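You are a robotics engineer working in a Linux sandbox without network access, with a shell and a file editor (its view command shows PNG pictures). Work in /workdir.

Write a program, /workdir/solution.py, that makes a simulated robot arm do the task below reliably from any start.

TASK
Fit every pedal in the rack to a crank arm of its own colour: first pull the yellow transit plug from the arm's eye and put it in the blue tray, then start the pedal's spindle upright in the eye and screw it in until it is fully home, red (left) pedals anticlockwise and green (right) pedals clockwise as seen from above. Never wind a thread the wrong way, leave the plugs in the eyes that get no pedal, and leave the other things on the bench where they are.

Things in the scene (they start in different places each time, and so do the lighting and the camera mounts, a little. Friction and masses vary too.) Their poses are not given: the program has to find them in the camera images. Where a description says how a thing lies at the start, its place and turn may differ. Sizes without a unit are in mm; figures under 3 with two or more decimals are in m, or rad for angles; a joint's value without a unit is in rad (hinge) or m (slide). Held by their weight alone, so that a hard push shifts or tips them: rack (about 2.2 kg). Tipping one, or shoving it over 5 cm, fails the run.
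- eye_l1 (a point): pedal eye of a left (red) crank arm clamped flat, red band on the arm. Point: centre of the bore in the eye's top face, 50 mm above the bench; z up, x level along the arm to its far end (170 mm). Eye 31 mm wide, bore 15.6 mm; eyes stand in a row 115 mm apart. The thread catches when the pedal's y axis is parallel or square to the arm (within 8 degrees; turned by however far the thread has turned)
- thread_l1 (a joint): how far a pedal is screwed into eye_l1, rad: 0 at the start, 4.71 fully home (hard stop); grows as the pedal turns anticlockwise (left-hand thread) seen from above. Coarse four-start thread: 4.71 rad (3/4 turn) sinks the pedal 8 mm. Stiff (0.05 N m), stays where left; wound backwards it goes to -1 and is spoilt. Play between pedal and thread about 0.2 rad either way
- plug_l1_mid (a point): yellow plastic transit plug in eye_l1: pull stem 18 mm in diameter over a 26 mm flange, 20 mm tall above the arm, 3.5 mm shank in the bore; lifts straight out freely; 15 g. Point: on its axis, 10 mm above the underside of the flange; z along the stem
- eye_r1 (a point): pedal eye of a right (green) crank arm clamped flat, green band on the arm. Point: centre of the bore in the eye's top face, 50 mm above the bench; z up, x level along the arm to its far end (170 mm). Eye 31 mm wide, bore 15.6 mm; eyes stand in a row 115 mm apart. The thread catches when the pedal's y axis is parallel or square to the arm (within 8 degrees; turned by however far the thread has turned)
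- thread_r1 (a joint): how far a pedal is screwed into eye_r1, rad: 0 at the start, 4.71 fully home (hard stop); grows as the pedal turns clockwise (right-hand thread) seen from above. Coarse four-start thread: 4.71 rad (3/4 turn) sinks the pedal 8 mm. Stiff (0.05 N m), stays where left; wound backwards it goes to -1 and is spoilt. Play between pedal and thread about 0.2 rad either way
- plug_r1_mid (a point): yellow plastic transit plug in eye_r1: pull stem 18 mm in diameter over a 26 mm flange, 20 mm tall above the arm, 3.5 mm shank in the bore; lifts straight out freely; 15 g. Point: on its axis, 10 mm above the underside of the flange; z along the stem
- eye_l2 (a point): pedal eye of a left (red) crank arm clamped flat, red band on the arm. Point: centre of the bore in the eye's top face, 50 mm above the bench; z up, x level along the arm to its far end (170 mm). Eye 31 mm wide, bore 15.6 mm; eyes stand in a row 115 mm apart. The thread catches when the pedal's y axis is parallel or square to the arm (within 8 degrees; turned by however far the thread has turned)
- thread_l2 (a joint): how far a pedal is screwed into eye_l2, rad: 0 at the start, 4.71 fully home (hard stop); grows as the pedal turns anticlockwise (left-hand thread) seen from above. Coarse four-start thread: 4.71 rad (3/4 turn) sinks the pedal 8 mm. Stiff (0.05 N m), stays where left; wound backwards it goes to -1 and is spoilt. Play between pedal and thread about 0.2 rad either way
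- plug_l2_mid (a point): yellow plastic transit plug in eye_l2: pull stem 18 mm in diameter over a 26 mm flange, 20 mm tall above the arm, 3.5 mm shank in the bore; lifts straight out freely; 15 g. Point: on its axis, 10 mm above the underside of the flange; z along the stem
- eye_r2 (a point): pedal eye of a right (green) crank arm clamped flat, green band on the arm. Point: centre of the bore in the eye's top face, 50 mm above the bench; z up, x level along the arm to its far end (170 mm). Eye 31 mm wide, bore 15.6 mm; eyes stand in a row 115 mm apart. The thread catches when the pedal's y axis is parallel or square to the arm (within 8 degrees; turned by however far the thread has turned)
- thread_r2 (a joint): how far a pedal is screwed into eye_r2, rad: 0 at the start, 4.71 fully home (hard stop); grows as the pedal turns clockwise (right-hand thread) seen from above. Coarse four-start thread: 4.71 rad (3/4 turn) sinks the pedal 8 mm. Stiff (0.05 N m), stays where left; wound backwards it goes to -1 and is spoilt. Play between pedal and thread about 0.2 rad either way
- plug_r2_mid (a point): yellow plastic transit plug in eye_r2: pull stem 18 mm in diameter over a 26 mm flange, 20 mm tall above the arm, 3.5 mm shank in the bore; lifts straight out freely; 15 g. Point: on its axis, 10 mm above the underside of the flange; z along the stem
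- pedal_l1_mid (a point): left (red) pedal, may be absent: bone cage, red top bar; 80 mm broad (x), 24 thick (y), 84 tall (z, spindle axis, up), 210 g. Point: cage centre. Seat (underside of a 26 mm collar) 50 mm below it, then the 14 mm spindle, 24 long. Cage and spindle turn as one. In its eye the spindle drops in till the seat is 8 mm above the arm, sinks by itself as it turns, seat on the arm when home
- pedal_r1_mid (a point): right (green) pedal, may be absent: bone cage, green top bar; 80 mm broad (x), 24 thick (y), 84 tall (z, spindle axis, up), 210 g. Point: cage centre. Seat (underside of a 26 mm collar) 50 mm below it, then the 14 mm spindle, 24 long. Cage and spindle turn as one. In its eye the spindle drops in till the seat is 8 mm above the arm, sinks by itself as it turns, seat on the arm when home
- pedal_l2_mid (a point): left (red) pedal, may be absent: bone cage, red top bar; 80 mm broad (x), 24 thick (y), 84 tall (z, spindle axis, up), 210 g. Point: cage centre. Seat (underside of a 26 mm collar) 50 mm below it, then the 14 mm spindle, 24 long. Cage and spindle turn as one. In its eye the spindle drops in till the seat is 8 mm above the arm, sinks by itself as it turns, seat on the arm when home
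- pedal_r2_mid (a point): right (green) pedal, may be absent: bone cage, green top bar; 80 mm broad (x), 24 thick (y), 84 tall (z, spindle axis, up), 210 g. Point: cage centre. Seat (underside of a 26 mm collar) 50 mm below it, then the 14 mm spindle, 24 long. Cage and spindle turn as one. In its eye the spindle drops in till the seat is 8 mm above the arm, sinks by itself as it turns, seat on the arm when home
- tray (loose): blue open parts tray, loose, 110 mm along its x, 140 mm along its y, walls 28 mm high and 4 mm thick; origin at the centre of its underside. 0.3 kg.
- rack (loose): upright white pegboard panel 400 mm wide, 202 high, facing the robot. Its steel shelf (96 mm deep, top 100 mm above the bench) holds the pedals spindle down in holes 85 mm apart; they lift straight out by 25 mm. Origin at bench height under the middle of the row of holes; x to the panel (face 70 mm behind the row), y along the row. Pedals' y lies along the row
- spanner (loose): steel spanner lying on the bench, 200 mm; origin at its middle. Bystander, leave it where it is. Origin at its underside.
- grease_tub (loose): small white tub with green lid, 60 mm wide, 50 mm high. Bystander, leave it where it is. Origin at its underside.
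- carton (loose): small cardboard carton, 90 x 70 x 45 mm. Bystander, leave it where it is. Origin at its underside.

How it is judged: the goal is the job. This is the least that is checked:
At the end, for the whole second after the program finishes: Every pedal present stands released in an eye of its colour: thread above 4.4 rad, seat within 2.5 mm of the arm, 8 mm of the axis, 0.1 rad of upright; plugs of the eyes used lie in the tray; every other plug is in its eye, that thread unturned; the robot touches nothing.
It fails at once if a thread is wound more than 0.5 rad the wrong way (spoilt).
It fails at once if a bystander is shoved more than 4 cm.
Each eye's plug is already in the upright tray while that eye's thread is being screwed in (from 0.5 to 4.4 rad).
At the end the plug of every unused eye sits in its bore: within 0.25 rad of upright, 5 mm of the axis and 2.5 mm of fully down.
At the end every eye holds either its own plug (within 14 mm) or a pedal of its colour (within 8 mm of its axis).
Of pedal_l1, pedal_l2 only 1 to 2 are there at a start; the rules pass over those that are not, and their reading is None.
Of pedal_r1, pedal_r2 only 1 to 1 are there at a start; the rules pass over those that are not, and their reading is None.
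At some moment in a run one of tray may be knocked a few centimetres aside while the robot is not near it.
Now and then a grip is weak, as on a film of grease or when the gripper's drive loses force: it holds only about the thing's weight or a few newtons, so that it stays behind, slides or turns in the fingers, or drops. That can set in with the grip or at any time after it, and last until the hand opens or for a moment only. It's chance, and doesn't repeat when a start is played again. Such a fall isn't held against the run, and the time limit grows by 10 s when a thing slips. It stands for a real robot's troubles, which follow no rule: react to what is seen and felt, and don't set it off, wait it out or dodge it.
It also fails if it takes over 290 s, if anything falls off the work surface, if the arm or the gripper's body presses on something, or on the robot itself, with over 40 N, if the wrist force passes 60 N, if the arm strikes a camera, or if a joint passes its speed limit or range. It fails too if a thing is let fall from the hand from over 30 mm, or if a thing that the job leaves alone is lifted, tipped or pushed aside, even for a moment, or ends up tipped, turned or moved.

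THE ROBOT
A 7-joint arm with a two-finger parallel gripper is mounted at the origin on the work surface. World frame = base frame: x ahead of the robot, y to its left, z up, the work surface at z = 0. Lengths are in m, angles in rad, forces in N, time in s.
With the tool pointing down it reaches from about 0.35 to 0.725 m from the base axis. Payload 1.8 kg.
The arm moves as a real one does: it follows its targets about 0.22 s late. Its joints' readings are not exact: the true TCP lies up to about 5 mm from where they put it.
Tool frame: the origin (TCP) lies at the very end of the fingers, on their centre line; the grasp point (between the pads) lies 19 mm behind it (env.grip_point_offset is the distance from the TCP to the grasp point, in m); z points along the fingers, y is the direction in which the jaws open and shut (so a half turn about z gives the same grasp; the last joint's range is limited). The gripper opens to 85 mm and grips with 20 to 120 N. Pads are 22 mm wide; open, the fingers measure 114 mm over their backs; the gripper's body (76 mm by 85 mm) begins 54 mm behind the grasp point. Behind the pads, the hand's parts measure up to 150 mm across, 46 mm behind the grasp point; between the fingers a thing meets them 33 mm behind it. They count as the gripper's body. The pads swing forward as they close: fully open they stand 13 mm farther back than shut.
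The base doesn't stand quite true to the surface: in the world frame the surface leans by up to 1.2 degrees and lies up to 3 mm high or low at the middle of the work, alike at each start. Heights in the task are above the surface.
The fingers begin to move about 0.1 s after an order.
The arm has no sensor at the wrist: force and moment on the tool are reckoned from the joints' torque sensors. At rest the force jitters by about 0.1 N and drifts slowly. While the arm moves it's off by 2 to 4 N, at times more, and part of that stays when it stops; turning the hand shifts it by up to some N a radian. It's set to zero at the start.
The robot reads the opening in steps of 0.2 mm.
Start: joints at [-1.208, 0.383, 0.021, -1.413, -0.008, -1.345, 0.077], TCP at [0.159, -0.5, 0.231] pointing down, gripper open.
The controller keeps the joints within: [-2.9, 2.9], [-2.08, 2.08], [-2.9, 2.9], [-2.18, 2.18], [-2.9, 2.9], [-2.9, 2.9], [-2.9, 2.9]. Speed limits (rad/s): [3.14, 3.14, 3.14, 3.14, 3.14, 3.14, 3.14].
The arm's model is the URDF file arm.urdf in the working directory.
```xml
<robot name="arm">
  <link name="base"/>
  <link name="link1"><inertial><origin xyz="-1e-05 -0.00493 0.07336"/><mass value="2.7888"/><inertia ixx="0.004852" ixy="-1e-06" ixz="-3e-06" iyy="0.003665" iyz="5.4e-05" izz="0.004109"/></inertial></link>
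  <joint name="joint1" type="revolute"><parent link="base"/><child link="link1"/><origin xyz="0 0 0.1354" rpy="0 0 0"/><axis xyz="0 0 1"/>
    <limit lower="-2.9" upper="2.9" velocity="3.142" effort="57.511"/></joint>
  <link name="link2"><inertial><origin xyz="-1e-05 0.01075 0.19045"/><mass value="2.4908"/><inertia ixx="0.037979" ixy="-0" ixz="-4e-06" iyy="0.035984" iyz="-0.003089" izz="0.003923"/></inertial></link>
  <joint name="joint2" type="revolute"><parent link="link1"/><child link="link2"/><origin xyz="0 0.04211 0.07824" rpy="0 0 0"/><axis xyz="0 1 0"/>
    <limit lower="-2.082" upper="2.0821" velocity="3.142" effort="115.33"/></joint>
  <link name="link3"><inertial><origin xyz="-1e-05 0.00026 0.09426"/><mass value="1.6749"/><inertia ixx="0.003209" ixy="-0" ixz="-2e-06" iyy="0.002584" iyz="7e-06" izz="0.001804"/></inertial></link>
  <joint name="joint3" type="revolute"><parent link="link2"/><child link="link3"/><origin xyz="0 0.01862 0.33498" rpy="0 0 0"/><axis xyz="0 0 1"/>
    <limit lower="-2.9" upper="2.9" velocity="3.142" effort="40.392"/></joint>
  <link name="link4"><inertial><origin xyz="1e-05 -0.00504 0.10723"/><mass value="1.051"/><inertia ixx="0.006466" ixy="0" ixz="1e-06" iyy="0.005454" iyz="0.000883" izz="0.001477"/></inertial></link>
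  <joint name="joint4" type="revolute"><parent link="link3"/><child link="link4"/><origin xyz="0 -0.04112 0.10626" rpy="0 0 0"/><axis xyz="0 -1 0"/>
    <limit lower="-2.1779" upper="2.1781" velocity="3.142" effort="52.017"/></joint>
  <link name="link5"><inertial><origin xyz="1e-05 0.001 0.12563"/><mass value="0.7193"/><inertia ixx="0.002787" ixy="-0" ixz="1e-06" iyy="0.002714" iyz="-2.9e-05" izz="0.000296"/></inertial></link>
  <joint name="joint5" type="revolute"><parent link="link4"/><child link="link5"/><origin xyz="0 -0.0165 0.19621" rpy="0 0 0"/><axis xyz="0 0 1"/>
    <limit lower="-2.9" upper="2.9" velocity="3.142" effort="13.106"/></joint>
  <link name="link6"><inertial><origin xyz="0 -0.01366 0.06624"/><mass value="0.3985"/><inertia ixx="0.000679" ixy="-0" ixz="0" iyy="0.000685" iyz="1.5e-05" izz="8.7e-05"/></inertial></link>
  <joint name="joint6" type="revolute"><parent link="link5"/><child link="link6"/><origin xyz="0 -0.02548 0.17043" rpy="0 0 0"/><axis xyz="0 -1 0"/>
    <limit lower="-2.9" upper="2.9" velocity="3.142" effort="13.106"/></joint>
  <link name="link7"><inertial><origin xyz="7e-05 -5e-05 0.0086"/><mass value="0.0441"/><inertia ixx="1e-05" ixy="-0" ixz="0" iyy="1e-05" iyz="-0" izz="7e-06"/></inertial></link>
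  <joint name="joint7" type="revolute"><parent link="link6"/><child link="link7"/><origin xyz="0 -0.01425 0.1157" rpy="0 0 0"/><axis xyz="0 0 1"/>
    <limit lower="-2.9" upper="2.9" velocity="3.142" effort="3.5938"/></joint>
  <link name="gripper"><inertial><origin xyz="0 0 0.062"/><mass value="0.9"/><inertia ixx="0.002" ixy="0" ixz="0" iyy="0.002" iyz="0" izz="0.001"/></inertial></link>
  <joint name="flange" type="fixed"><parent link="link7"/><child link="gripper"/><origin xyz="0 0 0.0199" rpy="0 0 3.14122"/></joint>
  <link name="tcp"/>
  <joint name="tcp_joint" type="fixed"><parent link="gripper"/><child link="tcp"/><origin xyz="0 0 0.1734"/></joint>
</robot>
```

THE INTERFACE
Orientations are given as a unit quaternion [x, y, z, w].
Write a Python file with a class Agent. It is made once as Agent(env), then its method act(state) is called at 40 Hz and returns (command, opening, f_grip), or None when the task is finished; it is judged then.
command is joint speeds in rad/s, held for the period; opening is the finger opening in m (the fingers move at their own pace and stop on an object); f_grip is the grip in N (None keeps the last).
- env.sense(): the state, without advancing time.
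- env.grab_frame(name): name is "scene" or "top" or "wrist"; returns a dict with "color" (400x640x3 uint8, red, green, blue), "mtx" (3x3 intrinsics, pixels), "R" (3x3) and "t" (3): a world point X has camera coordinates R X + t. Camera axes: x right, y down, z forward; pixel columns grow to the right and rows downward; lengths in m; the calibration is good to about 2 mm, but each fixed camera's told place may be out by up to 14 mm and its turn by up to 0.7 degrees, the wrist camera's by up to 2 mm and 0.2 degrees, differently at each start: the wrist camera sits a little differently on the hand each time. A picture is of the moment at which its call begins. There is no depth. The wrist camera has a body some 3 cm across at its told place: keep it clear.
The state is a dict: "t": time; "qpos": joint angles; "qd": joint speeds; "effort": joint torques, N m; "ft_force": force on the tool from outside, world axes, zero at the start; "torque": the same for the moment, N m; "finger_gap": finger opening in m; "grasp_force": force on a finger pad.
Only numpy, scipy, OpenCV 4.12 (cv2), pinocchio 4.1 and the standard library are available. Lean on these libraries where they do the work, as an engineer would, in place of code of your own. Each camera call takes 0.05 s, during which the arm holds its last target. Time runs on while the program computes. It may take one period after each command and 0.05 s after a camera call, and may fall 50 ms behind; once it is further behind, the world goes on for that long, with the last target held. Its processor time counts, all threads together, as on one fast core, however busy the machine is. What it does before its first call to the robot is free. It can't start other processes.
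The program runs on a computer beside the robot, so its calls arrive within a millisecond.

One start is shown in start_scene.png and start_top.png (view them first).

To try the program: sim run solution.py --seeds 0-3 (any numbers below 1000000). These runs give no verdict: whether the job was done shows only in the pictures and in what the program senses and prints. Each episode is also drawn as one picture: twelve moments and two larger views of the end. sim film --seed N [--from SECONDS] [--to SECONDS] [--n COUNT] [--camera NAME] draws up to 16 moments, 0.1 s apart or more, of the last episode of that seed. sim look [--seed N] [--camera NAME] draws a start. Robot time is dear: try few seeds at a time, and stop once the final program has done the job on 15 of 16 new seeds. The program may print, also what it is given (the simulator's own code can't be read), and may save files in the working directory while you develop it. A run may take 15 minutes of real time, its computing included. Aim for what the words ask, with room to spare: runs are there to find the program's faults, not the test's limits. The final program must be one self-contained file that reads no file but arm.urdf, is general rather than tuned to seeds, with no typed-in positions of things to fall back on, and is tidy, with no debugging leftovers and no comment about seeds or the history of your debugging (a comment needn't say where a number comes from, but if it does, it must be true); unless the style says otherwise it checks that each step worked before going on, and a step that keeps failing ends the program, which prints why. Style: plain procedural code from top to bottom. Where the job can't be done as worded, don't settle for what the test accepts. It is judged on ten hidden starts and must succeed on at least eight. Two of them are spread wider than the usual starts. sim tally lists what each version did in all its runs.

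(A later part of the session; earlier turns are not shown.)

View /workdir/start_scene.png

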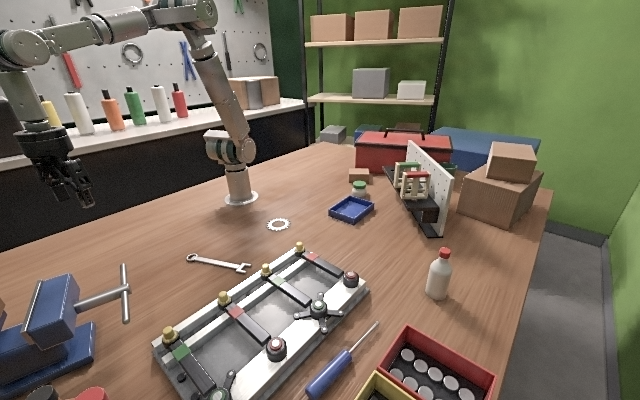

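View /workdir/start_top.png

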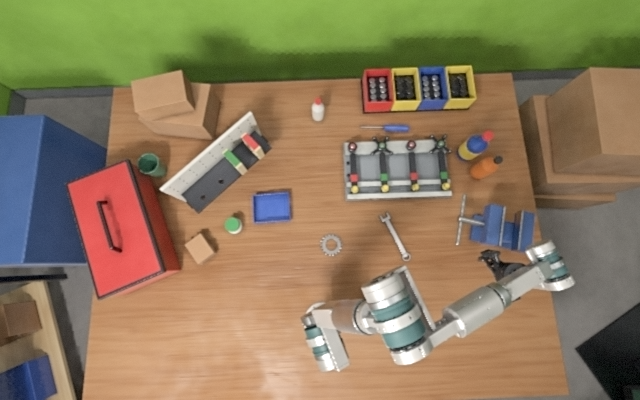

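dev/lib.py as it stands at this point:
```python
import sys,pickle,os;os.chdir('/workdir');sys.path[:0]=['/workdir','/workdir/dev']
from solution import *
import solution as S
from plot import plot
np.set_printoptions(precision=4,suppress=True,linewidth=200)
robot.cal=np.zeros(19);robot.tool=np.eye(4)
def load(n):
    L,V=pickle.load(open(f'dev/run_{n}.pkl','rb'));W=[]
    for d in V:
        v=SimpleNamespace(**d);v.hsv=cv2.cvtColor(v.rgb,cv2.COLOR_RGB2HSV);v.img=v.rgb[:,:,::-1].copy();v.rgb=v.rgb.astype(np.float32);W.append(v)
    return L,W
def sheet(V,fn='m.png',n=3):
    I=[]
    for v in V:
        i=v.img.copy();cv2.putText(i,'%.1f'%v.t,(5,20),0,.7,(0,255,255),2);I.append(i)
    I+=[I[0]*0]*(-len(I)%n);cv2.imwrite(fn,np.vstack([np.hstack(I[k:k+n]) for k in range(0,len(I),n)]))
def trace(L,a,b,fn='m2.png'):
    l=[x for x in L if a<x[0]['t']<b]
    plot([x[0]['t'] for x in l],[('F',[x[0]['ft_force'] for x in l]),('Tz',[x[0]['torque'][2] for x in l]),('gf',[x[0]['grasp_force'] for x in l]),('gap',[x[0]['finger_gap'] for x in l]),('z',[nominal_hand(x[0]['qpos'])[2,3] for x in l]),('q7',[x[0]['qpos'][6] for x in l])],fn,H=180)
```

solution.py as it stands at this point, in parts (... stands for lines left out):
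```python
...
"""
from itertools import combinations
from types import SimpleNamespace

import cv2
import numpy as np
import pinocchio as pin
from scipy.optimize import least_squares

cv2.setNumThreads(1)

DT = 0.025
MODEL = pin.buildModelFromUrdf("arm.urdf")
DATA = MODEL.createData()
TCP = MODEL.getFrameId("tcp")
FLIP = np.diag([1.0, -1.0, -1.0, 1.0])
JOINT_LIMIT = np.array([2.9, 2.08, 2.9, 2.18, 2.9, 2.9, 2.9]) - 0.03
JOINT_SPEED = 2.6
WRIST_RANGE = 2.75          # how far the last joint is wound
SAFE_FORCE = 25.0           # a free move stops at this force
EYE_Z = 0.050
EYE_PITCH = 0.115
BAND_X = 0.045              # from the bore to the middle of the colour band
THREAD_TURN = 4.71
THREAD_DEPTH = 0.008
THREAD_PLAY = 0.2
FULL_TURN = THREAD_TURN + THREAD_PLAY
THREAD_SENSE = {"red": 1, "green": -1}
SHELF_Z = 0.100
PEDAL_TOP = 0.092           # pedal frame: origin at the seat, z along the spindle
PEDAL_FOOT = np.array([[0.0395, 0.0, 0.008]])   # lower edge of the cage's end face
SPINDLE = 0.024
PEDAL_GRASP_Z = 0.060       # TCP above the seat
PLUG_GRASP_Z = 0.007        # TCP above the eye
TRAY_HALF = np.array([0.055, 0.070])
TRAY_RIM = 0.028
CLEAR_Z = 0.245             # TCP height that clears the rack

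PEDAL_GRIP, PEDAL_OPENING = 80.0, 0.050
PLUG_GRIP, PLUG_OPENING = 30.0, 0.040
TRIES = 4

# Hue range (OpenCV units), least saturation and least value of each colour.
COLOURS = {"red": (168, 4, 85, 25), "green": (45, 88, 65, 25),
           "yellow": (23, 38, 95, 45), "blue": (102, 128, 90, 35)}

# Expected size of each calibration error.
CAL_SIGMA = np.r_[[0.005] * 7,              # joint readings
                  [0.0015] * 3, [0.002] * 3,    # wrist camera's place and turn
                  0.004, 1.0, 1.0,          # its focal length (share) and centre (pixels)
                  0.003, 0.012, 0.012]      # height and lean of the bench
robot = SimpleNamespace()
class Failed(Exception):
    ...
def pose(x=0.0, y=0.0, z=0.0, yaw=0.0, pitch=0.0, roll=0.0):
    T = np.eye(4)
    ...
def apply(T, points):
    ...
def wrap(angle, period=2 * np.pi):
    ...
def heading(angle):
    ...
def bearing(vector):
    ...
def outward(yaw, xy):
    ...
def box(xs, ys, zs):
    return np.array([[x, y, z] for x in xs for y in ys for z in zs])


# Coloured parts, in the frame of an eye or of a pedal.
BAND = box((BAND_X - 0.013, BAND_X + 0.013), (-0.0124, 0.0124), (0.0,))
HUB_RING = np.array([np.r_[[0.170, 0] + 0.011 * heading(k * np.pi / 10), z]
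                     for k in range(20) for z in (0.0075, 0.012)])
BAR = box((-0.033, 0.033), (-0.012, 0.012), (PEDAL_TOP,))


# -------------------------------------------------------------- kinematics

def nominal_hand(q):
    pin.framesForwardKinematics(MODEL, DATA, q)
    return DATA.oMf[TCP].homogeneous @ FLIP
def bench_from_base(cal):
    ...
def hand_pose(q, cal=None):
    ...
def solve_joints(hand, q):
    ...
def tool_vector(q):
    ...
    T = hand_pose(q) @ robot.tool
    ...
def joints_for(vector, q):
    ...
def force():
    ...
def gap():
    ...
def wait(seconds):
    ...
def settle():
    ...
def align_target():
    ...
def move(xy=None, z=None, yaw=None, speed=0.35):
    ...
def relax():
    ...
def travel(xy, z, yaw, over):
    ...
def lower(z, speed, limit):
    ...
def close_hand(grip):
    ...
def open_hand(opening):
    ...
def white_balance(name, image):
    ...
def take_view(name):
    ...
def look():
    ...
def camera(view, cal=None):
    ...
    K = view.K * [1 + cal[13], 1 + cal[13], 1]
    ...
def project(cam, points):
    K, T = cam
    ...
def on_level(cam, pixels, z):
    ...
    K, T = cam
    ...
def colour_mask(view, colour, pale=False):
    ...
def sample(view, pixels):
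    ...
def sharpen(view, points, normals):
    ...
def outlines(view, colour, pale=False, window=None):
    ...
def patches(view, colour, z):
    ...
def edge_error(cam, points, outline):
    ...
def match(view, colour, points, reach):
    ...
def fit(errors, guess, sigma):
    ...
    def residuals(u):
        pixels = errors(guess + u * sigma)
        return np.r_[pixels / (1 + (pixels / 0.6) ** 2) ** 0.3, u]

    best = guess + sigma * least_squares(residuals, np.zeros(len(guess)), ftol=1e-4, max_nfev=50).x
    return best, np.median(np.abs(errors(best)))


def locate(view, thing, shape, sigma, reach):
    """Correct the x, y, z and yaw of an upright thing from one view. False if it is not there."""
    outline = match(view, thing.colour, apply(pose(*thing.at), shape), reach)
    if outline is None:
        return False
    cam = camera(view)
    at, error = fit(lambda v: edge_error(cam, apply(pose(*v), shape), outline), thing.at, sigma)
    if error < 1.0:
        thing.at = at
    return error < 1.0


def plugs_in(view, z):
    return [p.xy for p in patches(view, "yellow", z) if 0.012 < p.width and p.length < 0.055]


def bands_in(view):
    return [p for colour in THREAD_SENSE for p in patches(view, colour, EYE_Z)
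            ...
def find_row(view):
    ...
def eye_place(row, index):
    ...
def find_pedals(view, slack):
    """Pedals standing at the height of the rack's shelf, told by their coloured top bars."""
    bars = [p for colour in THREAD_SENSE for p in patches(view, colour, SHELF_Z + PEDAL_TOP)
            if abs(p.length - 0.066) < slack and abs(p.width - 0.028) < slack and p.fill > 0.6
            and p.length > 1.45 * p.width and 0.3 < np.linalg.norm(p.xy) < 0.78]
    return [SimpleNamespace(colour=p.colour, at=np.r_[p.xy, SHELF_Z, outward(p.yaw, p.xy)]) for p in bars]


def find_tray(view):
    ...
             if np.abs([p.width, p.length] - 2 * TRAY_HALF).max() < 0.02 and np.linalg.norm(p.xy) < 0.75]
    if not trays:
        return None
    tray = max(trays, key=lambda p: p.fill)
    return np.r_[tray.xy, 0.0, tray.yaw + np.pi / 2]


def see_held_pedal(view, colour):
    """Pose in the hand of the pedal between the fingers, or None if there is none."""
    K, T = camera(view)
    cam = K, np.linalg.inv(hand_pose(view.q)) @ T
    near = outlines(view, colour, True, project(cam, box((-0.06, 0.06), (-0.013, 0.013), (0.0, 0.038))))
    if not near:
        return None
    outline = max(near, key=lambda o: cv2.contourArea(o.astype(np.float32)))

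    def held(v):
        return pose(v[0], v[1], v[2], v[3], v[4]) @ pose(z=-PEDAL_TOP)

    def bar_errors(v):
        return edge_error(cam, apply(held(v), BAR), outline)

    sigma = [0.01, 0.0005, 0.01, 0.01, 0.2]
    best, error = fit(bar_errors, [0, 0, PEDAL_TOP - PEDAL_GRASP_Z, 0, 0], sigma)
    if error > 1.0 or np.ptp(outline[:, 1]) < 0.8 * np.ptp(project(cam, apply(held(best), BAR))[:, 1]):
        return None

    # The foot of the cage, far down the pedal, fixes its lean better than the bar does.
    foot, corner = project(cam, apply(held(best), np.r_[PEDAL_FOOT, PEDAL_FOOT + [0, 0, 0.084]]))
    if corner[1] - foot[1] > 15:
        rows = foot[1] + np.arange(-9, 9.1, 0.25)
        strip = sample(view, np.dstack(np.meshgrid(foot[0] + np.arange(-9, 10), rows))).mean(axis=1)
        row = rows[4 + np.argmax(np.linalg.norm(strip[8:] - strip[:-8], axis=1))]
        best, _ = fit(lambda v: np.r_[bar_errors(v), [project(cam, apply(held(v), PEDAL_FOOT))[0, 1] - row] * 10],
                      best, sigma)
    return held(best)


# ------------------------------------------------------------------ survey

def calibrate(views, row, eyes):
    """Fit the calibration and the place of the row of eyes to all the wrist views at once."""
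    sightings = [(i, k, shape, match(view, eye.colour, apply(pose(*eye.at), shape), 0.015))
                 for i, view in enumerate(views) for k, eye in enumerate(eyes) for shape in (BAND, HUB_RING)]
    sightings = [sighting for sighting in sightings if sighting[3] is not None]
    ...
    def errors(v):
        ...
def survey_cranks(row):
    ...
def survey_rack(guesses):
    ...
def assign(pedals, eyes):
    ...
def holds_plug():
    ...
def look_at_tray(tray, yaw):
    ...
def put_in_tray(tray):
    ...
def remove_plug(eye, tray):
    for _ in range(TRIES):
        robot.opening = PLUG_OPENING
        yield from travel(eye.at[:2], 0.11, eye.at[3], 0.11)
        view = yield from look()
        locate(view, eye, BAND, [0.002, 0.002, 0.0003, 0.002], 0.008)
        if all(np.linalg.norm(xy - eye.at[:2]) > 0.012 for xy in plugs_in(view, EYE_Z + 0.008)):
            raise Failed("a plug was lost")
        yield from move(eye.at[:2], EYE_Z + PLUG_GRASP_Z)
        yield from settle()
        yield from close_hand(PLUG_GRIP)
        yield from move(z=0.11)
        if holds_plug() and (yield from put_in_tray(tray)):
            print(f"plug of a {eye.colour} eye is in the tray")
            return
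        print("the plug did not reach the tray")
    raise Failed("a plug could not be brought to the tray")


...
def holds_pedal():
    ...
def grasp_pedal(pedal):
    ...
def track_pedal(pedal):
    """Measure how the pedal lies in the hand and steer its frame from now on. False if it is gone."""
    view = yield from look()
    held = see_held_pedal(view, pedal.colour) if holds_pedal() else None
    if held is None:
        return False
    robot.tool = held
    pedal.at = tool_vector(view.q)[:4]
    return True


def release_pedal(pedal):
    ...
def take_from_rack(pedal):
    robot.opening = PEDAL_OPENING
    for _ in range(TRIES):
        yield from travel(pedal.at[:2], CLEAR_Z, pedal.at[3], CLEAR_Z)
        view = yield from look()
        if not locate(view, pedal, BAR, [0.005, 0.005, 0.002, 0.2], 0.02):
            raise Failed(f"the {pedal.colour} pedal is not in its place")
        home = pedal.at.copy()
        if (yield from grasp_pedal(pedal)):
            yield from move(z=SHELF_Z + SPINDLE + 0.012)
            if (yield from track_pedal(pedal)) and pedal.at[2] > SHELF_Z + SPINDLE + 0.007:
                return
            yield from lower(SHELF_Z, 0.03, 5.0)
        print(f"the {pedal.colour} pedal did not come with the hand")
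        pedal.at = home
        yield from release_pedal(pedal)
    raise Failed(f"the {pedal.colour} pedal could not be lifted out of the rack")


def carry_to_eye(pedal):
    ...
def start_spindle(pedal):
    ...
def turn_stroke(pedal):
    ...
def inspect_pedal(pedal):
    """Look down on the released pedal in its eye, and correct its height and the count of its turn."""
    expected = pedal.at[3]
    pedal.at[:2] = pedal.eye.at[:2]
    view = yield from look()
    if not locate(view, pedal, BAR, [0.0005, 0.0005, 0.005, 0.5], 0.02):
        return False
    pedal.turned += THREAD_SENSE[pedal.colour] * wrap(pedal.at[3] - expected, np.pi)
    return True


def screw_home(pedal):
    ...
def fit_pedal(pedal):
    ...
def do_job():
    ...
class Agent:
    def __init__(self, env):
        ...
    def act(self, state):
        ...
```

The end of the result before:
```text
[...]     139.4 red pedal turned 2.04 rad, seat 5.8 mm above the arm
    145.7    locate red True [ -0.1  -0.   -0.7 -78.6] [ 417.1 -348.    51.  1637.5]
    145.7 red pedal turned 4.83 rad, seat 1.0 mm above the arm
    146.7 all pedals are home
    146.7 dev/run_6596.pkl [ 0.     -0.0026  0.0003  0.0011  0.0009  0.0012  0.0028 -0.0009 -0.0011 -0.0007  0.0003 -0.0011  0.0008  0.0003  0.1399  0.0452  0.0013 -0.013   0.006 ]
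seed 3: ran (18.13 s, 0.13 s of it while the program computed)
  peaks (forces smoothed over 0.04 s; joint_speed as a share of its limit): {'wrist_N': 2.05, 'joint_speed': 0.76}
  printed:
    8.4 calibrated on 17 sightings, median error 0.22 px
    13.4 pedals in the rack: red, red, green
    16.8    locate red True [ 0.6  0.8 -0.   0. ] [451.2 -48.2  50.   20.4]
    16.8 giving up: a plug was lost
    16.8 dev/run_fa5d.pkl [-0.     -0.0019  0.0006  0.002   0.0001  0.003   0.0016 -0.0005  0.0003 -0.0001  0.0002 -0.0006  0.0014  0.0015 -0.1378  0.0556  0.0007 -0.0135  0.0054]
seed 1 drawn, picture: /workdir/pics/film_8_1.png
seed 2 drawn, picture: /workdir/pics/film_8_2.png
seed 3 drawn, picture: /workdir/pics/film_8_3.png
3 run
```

```bash
cd /workdir; cat > dev/t7.py <<'E'
from lib import *
def near(V,t): return min(V,key=lambda v:abs(v.t-t))
O=[]
for n,t,c in (('6596',52.1,'red'),('6596',55.1,'red'),('6596',56.4,'red'),('6596',82.6,'red'),('a6d8',66.7,'green'),('a6d8',69.7,'green'),('a6d8',72.5,'green'),('7f42',45,'red')):
    v=near(load(n)[1],t);robot.cal=v.cal;h=see_held_pedal(v,c);H=hand_pose(v.q)@h
    im=cv2.resize(v.img[140:390,295:370],None,fx=3,fy=3,interpolation=cv2.INTER_CUBIC);raw=im.copy()
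    for p in project(camera(v),apply(H,np.r_[BAR,PEDAL_FOOT])): cv2.circle(im,tuple(((p-[295,140]+.5)*3).astype(int)),3,(255,255,0),-1)
    for o in outlines(v,c,True):
        for p in o: cv2.circle(im,tuple(((p-[295,140]+.5)*3).astype(int)),1,(255,0,0),-1)
    O.append(np.vstack([raw,im]))
cv2.imwrite('m.png',np.hstack(O))
V=load('6596')[1];W=load('fa5d')[1];v=W[-1];sheet([near(V,49.4),near(V,95.4),near(V,13.4),v,W[1],W[-2]],'m2.png')
robot.cal=v.cal;print([(p.xy,p.length,p.width) for p in patches(v,'yellow',.058)],v.hsv[215:245:4,315:345:4].transpose(2,0,1))
E
python3 dev/t7.py
```

View /workdir/m.png

View /workdir/m2.png

```text
[(array([ 0.4477, -0.0552]), 0.010294029489159584, 0.005050948821008205), (array([ 0.4485, -0.172 ]), 0.01744227111339569, 0.017074035480618477), (array([ 0.4639, -0.1678]), 0.007877323776483536, 0.0024179532192647457)] [[[ 22  22  22  22  22  22  22  22]
  [ 22  22  22  22  22  22  22  23]
  [ 22  22  22  22  23  23  22  22]
  [ 22  22  22  23  22  22  23  23]
  [ 22  23  22  22  22  22  23  22]
  [ 22  22  22  22  22  22  23  22]
  [ 21  23  23  22  23  23  23  19]
  [  0  22  22  22  23  23  22 120]]

 [[128 139 145 150 156 167 135 130]
  [134 138 147 150 153 154 150 132]
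  [133 138 138 126 131 131 142 147]
  [135 127 132 132 134 135 125 157]
  [136 134 134 133 135 135 132 165]
  [122 135 135 135 135 135 127  87]
  [ 24 103 135 139 136 136  91  19]
  [  0  26  90 112 109  76  16   1]]

 [[216 204 207 200 176 150 187 178]
  [211 211 207 202 185 154 139 172]
  [213 214 215 230 225 206 142 127]
  [212 231 219 219 219 218 196 117]
  [206 224 219 219 218 219 205  91]
  [153 219 219 219 219 219 201  94]
  [181 207 217 217 219 207 179 108]
  [180 188 187 202 197 178 178 174]]]
```

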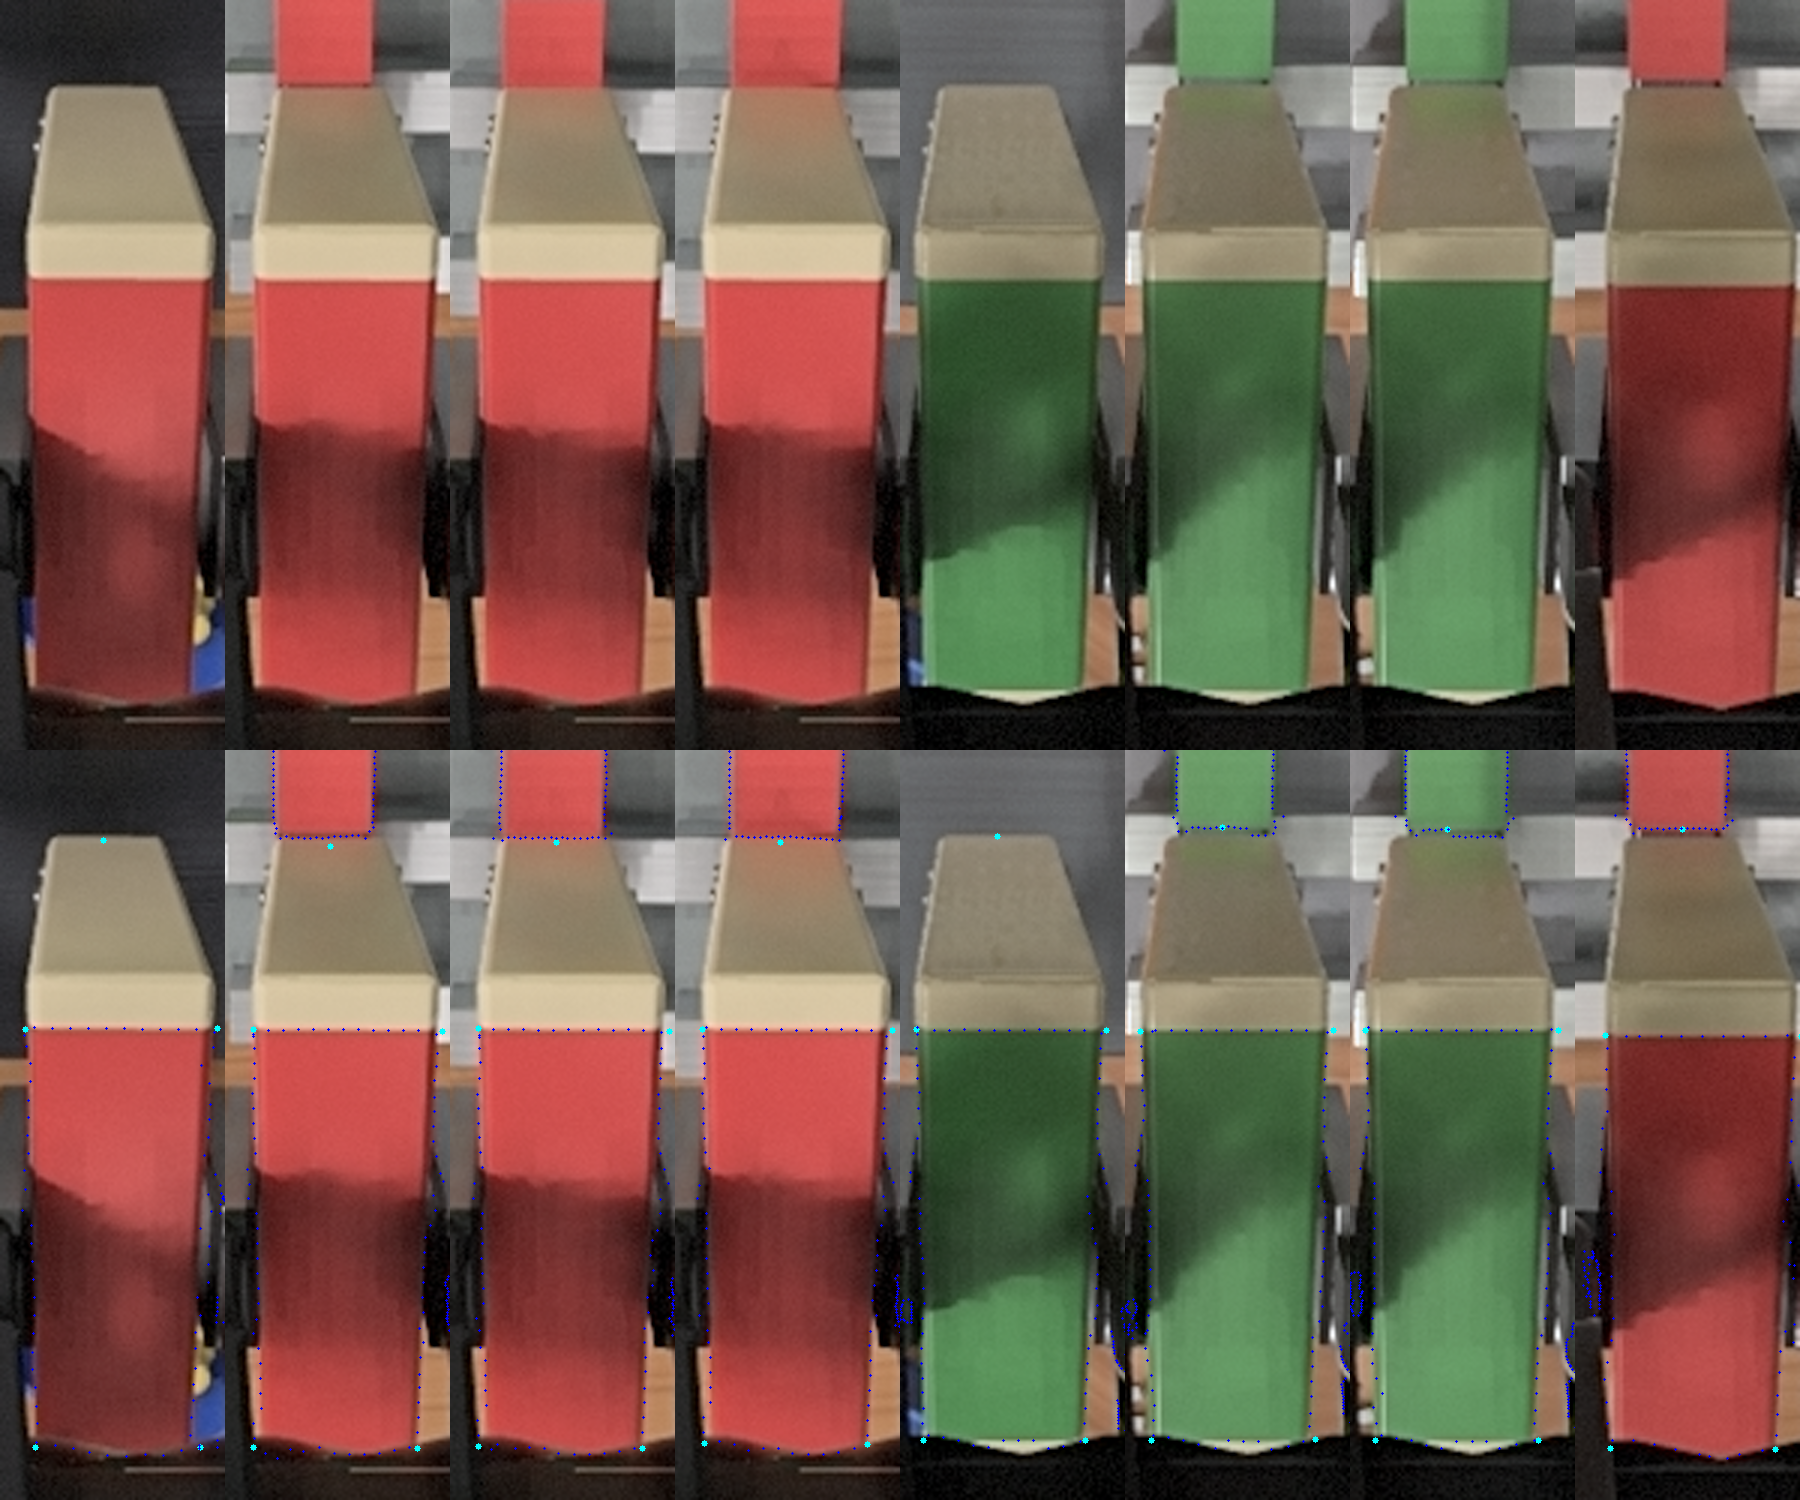

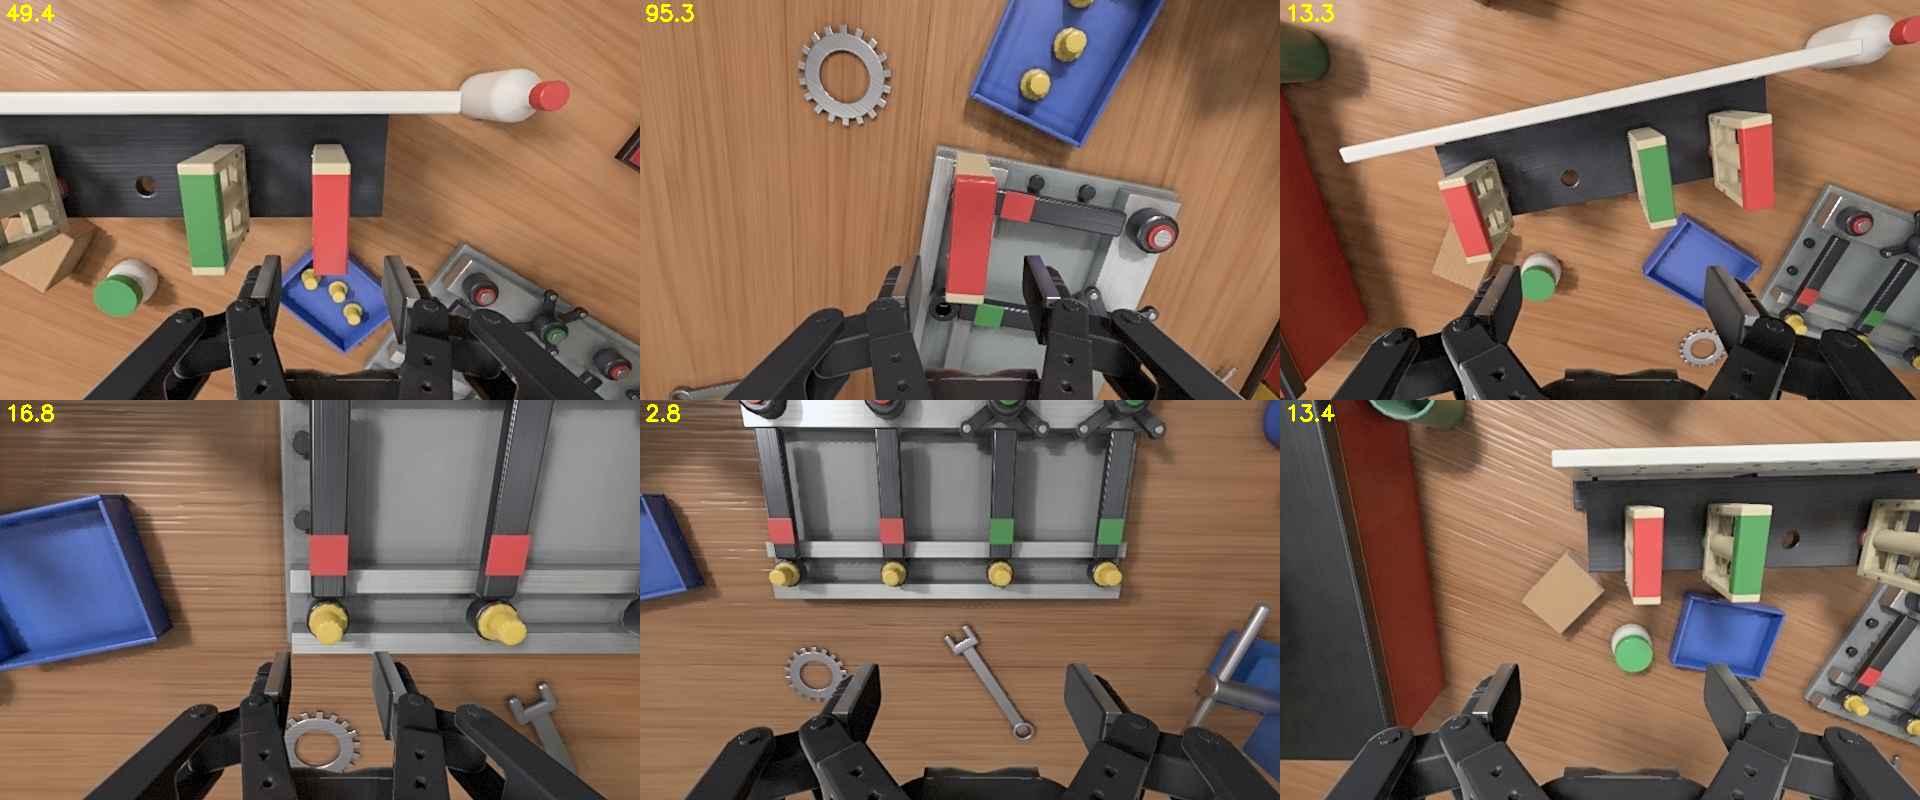

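```bash
cd /workdir; python3 - <<'E'
exec(open('/workdir/dev/ed.py').read())
rep('"yellow": (23, 38, 95, 45)','"yellow": (19, 38, 100, 45)')
rep('''BAR = box((-0.033, 0.033), (-0.012, 0.012), (PEDAL_TOP,))
''','''# A top bar's colour stops at the cage's posts, or runs on over one or both of them.
BARS = [box((-back, front), (-0.012, 0.012), (PEDAL_TOP,)) for back in (0.033, 0.0395) for front in (0.033, 0.0395)]
PALM_EDGE = np.array([[0.010, 0.0, 0.073]])     # hand frame; hides what lies lower in the wrist image
''')
between("def locate(","def plugs_in",'''def locate(view, thing, shapes, sigma, reach):
    """Correct the x, y, z and yaw of an upright thing that has one of `shapes`. False if it is not there."""
    cam = camera(view)
    fits = []
    for shape in shapes:
        outline = match(view, thing.colour, apply(pose(*thing.at), shape), reach)
        if outline is not None:
            at, error = fit(lambda v: edge_error(cam, apply(pose(*v), shape), outline), thing.at, sigma)
            misfit = np.minimum(np.abs(edge_error(cam, apply(pose(*at), shape), outline)), 3.0).mean()
            if error < 1.0:
                fits.append((misfit, at, shape))
    if fits:
        _, thing.at, thing.shape = min(fits, key=lambda f: f[0])
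    return bool(fits)


''')
rep("locate(view, eye, BAND,","locate(view, eye, [BAND],")
rep("locate(view, pedal, BAR, [0.005","locate(view, pedal, BARS, [0.005")
rep("locate(view, pedal, BAR, [0.0005","locate(view, pedal, BARS, [0.0005")
rep("abs(p.length - 0.066) < slack and","0.066 - slack < p.length < 0.080 + slack and")
rep("def see_held_pedal(view, colour):","def see_held_pedal(view, pedal):")
rep("near = outlines(view, colour, True","near = outlines(view, pedal.colour, True")
rep("see_held_pedal(view, pedal.colour)","see_held_pedal(view, pedal)")
rep('''cv2.contourArea(o.astype(np.float32)))

''','''cv2.contourArea(o.astype(np.float32)))
    outline = outline[outline[:, 1] < project(cam, PALM_EDGE)[0, 1]]
    if len(outline) < 30:
        return None

''')
rep("apply(held(v), BAR), outline)","apply(held(v), pedal.shape), outline)")
rep("0.8 * np.ptp(project(cam, apply(held(best), BAR))[:, 1])","0.7 * np.ptp(project(cam, apply(held(best), pedal.shape))[:, 1])")
between("    # The foot of the cage","    return held(best)",'''    # The foot of the cage, far down the pedal, fixes its lean better than the bar does.
    # It is the first edge met going outwards along the cage's end face.
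    foot, corner = project(cam, apply(held(best), np.r_[PEDAL_FOOT, PEDAL_FOOT + [0, 0, 0.084]]))
    if corner[1] - foot[1] > 25:
        rows = foot[1] + np.arange(14, -14, -0.25)
        strip = sample(view, np.dstack(np.meshgrid(foot[0] + np.arange(-12, 13), rows)))
        contrast = np.linalg.norm(strip[6:] - strip[:-6], axis=2).mean(axis=1)
        edges, _ = find_peaks(contrast, height=max(12.0, 0.3 * contrast.max()))
        if len(edges):
            row = rows[3 + edges[0]]
            best, _ = fit(lambda v: np.r_[bar_errors(v), [project(cam, apply(held(v), PEDAL_FOOT))[0, 1] - row] * 30],
                          best, sigma)
''')
rep("from scipy.optimize import least_squares\n","from scipy.optimize import least_squares\nfrom scipy.signal import find_peaks\n")
save()
E
cat > dev/t8.py <<'E'
from lib import *
import re
def near(V,t): return min(V,key=lambda v:abs(v.t-t))
for n,c,t0,at,ts in (('6596','red',49.4,[.638,.111,.1,.483],[52.1,55.1,56.4,56.9,58.3,60.2,64.1,74.9,76.5,82.6]),('6596','green',97.7,[.6,.188,.1,.498],[100.3,103.6,106.9]),('6596','red',122.7,[.521,.339,.1,.49],[125.4,129.3,132.7]),('a6d8','green',64,[.65,.206,.1,.741],[66.7,69.7,71.8,72.5,75.9]),('a6d8','red',38.5,[.536,.333,.1,.744],[41.2,44.9,48.3]),('7f42','red',38,[.482,.437,.1,.587],[40.2,41.1,45,48.8])):
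    V=load(n)[1];v=near(V,t0);robot.cal=v.cal;p=SimpleNamespace(colour=c,at=np.array(at));print(n,c,locate(v,p,BARS,[.005,.005,.002,.2],.02),p.at,p.shape[[0,-1],0])
    for t in ts:
        v=near(V,t);h=see_held_pedal(v,p);print('   ',t,np.r_[h[:3,3]*1000,np.degrees(pin.rpy.matrixToRpy(h[:3,:3]))].round(1),((hand_pose(v.q)@h)[:3,3]*1000).round(1))
V=load('6596')[1]
for t,at,c in((95.4,[.429,-.1176,.052,1.7],'red'),(89.5,[.429,-.1176,.056,-.6],'red'),(119.8,[.4232,-.2328,.052,-1.8],'green')):
    v=near(V,t);robot.cal=v.cal;p=SimpleNamespace(colour=c,at=np.array(at));print(locate(v,p,BARS,[.0005,.0005,.005,.5],.02),p.at,p.shape[[0,-1],0])
E
python3 dev/t8.py
```

```text
6596 red True [0.6401 0.1136 0.0996 0.4893] [-0.0395  0.033 ]
    52.1 [ -0.2   0.3 -62.9  -0.   -0.5   0. ] [640.4 114.6 131.9]
    55.1 [ -0.7   0.2 -62.9   0.   -0.3  -0.1] [ 429.6 -117.4   84.4]
    56.4 [ -0.7   0.2 -62.8   0.   -0.3  -0.1] [ 431.5 -117.8   73.5]
    56.9 [ -0.7   0.2 -62.9   0.   -0.3  -0. ] [ 431.3 -117.7   73.3]
    58.3 [ -0.7   0.2 -62.8   0.   -0.3  -0. ] [ 431.8 -117.7   73.1]
    60.2 [ -0.7   0.2 -62.8   0.   -0.3  -0. ] [ 431.7 -117.7   73.1]
    64.1 [ -0.8   0.2 -62.9   0.   -0.3  -0.1] [ 431.9 -117.4   73.3]
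    74.9 [ -0.7   0.2 -63.1   0.   -0.4   0. ] [ 433.3 -118.2   73.7]
    76.5 [ -0.6   0.2 -62.8   0.   -0.4  -0.1] [ 432.  -113.8   73.8]
    82.6 [ -0.6   0.2 -62.6   0.   -0.3  -0.1] [ 428.8 -116.3   58.2]
6596 green True [0.6003 0.1884 0.0993 0.4983] [-0.033  0.033]
    100.3 [  0.    0.1 -60.8   0.   -0.5  -0.2] [600.1 190.  134.1]
    103.6 [ -0.1   0.1 -61.    0.   -0.5  -0.2] [ 423.5 -232.9   87.4]
    106.9 [ -0.3   0.1 -60.9   0.   -0.4  -0.2] [ 423.7 -232.2   56.6]
6596 red True [0.5208 0.3389 0.1006 0.4912] [-0.033  0.033]
    125.4 [  0.6   0.1 -59.5   0.   -0.3   0. ] [520.7 340.6 135.4]
    129.3 [  0.3   0.2 -61.    0.   -0.5  -0.1] [ 418.1 -347.9   87.8]
    132.7 [  0.4   0.2 -60.7   0.   -0.5  -0. ] [ 418.2 -347.7   57.7]
a6d8 green True [0.6503 0.2063 0.0996 0.7414] [-0.033  0.033]
    66.7 [ -0.3  -0.  -61.4   0.   -0.5   0. ] [650.4 206.6 133.4]
    69.7 [ -0.5  -0.3 -62.6   0.   -0.7   0.3] [480.8 -78.7  86.4]
    71.8 [ -0.4  -0.3 -62.4   0.   -0.7   0.3] [479.  -79.3  66.9]
    72.5 [ -0.4  -0.2 -62.    0.   -0.6   0.2] [478.5 -77.1  73.5]
    75.9 [ -0.5  -0.3 -62.9   0.   -0.7   0.3] [479.4 -79.9  55.1]
a6d8 red True [0.536  0.3327 0.1001 0.7442] [-0.033  0.033]
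    41.2 [  0.1   0.1 -59.9   0.   -0.3  -0.3] [535.6 334.  135. ]
    44.9 [ -0.1  -0.1 -60.6   0.   -0.4  -0.1] [ 496.8 -310.5   88.5]
    48.3 [ -0.1  -0.1 -60.7   0.   -0.4  -0. ] [ 496.9 -309.6   57.3]
7f42 red True [0.4822 0.4367 0.1001 0.5874] [-0.033  0.033]
    40.2 [  0.2  -0.4 -57.5   0.   -0.1  -0.1] [482.4 437.7 102. ]
    41.1 [ -0.2  -0.4 -58.9   0.   -0.2  -0.3] [481.9 437.4 133.6]
    45 [ -0.1  -0.6 -58.8   0.   -0.3   0. ] [ 513.5 -249.6   89. ]
    48.8 [ -0.   -0.6 -58.8  -0.   -0.3   0.1] [ 511.5 -249.6   56.3]
True [ 0.4287 -0.1171  0.0521  1.6285] [-0.033   0.0395]
True [ 0.4287 -0.1183  0.0475 -0.6923] [-0.0395  0.0395]
True [ 0.4231 -0.2324  0.0516 -1.7507] [-0.033  0.033]
```

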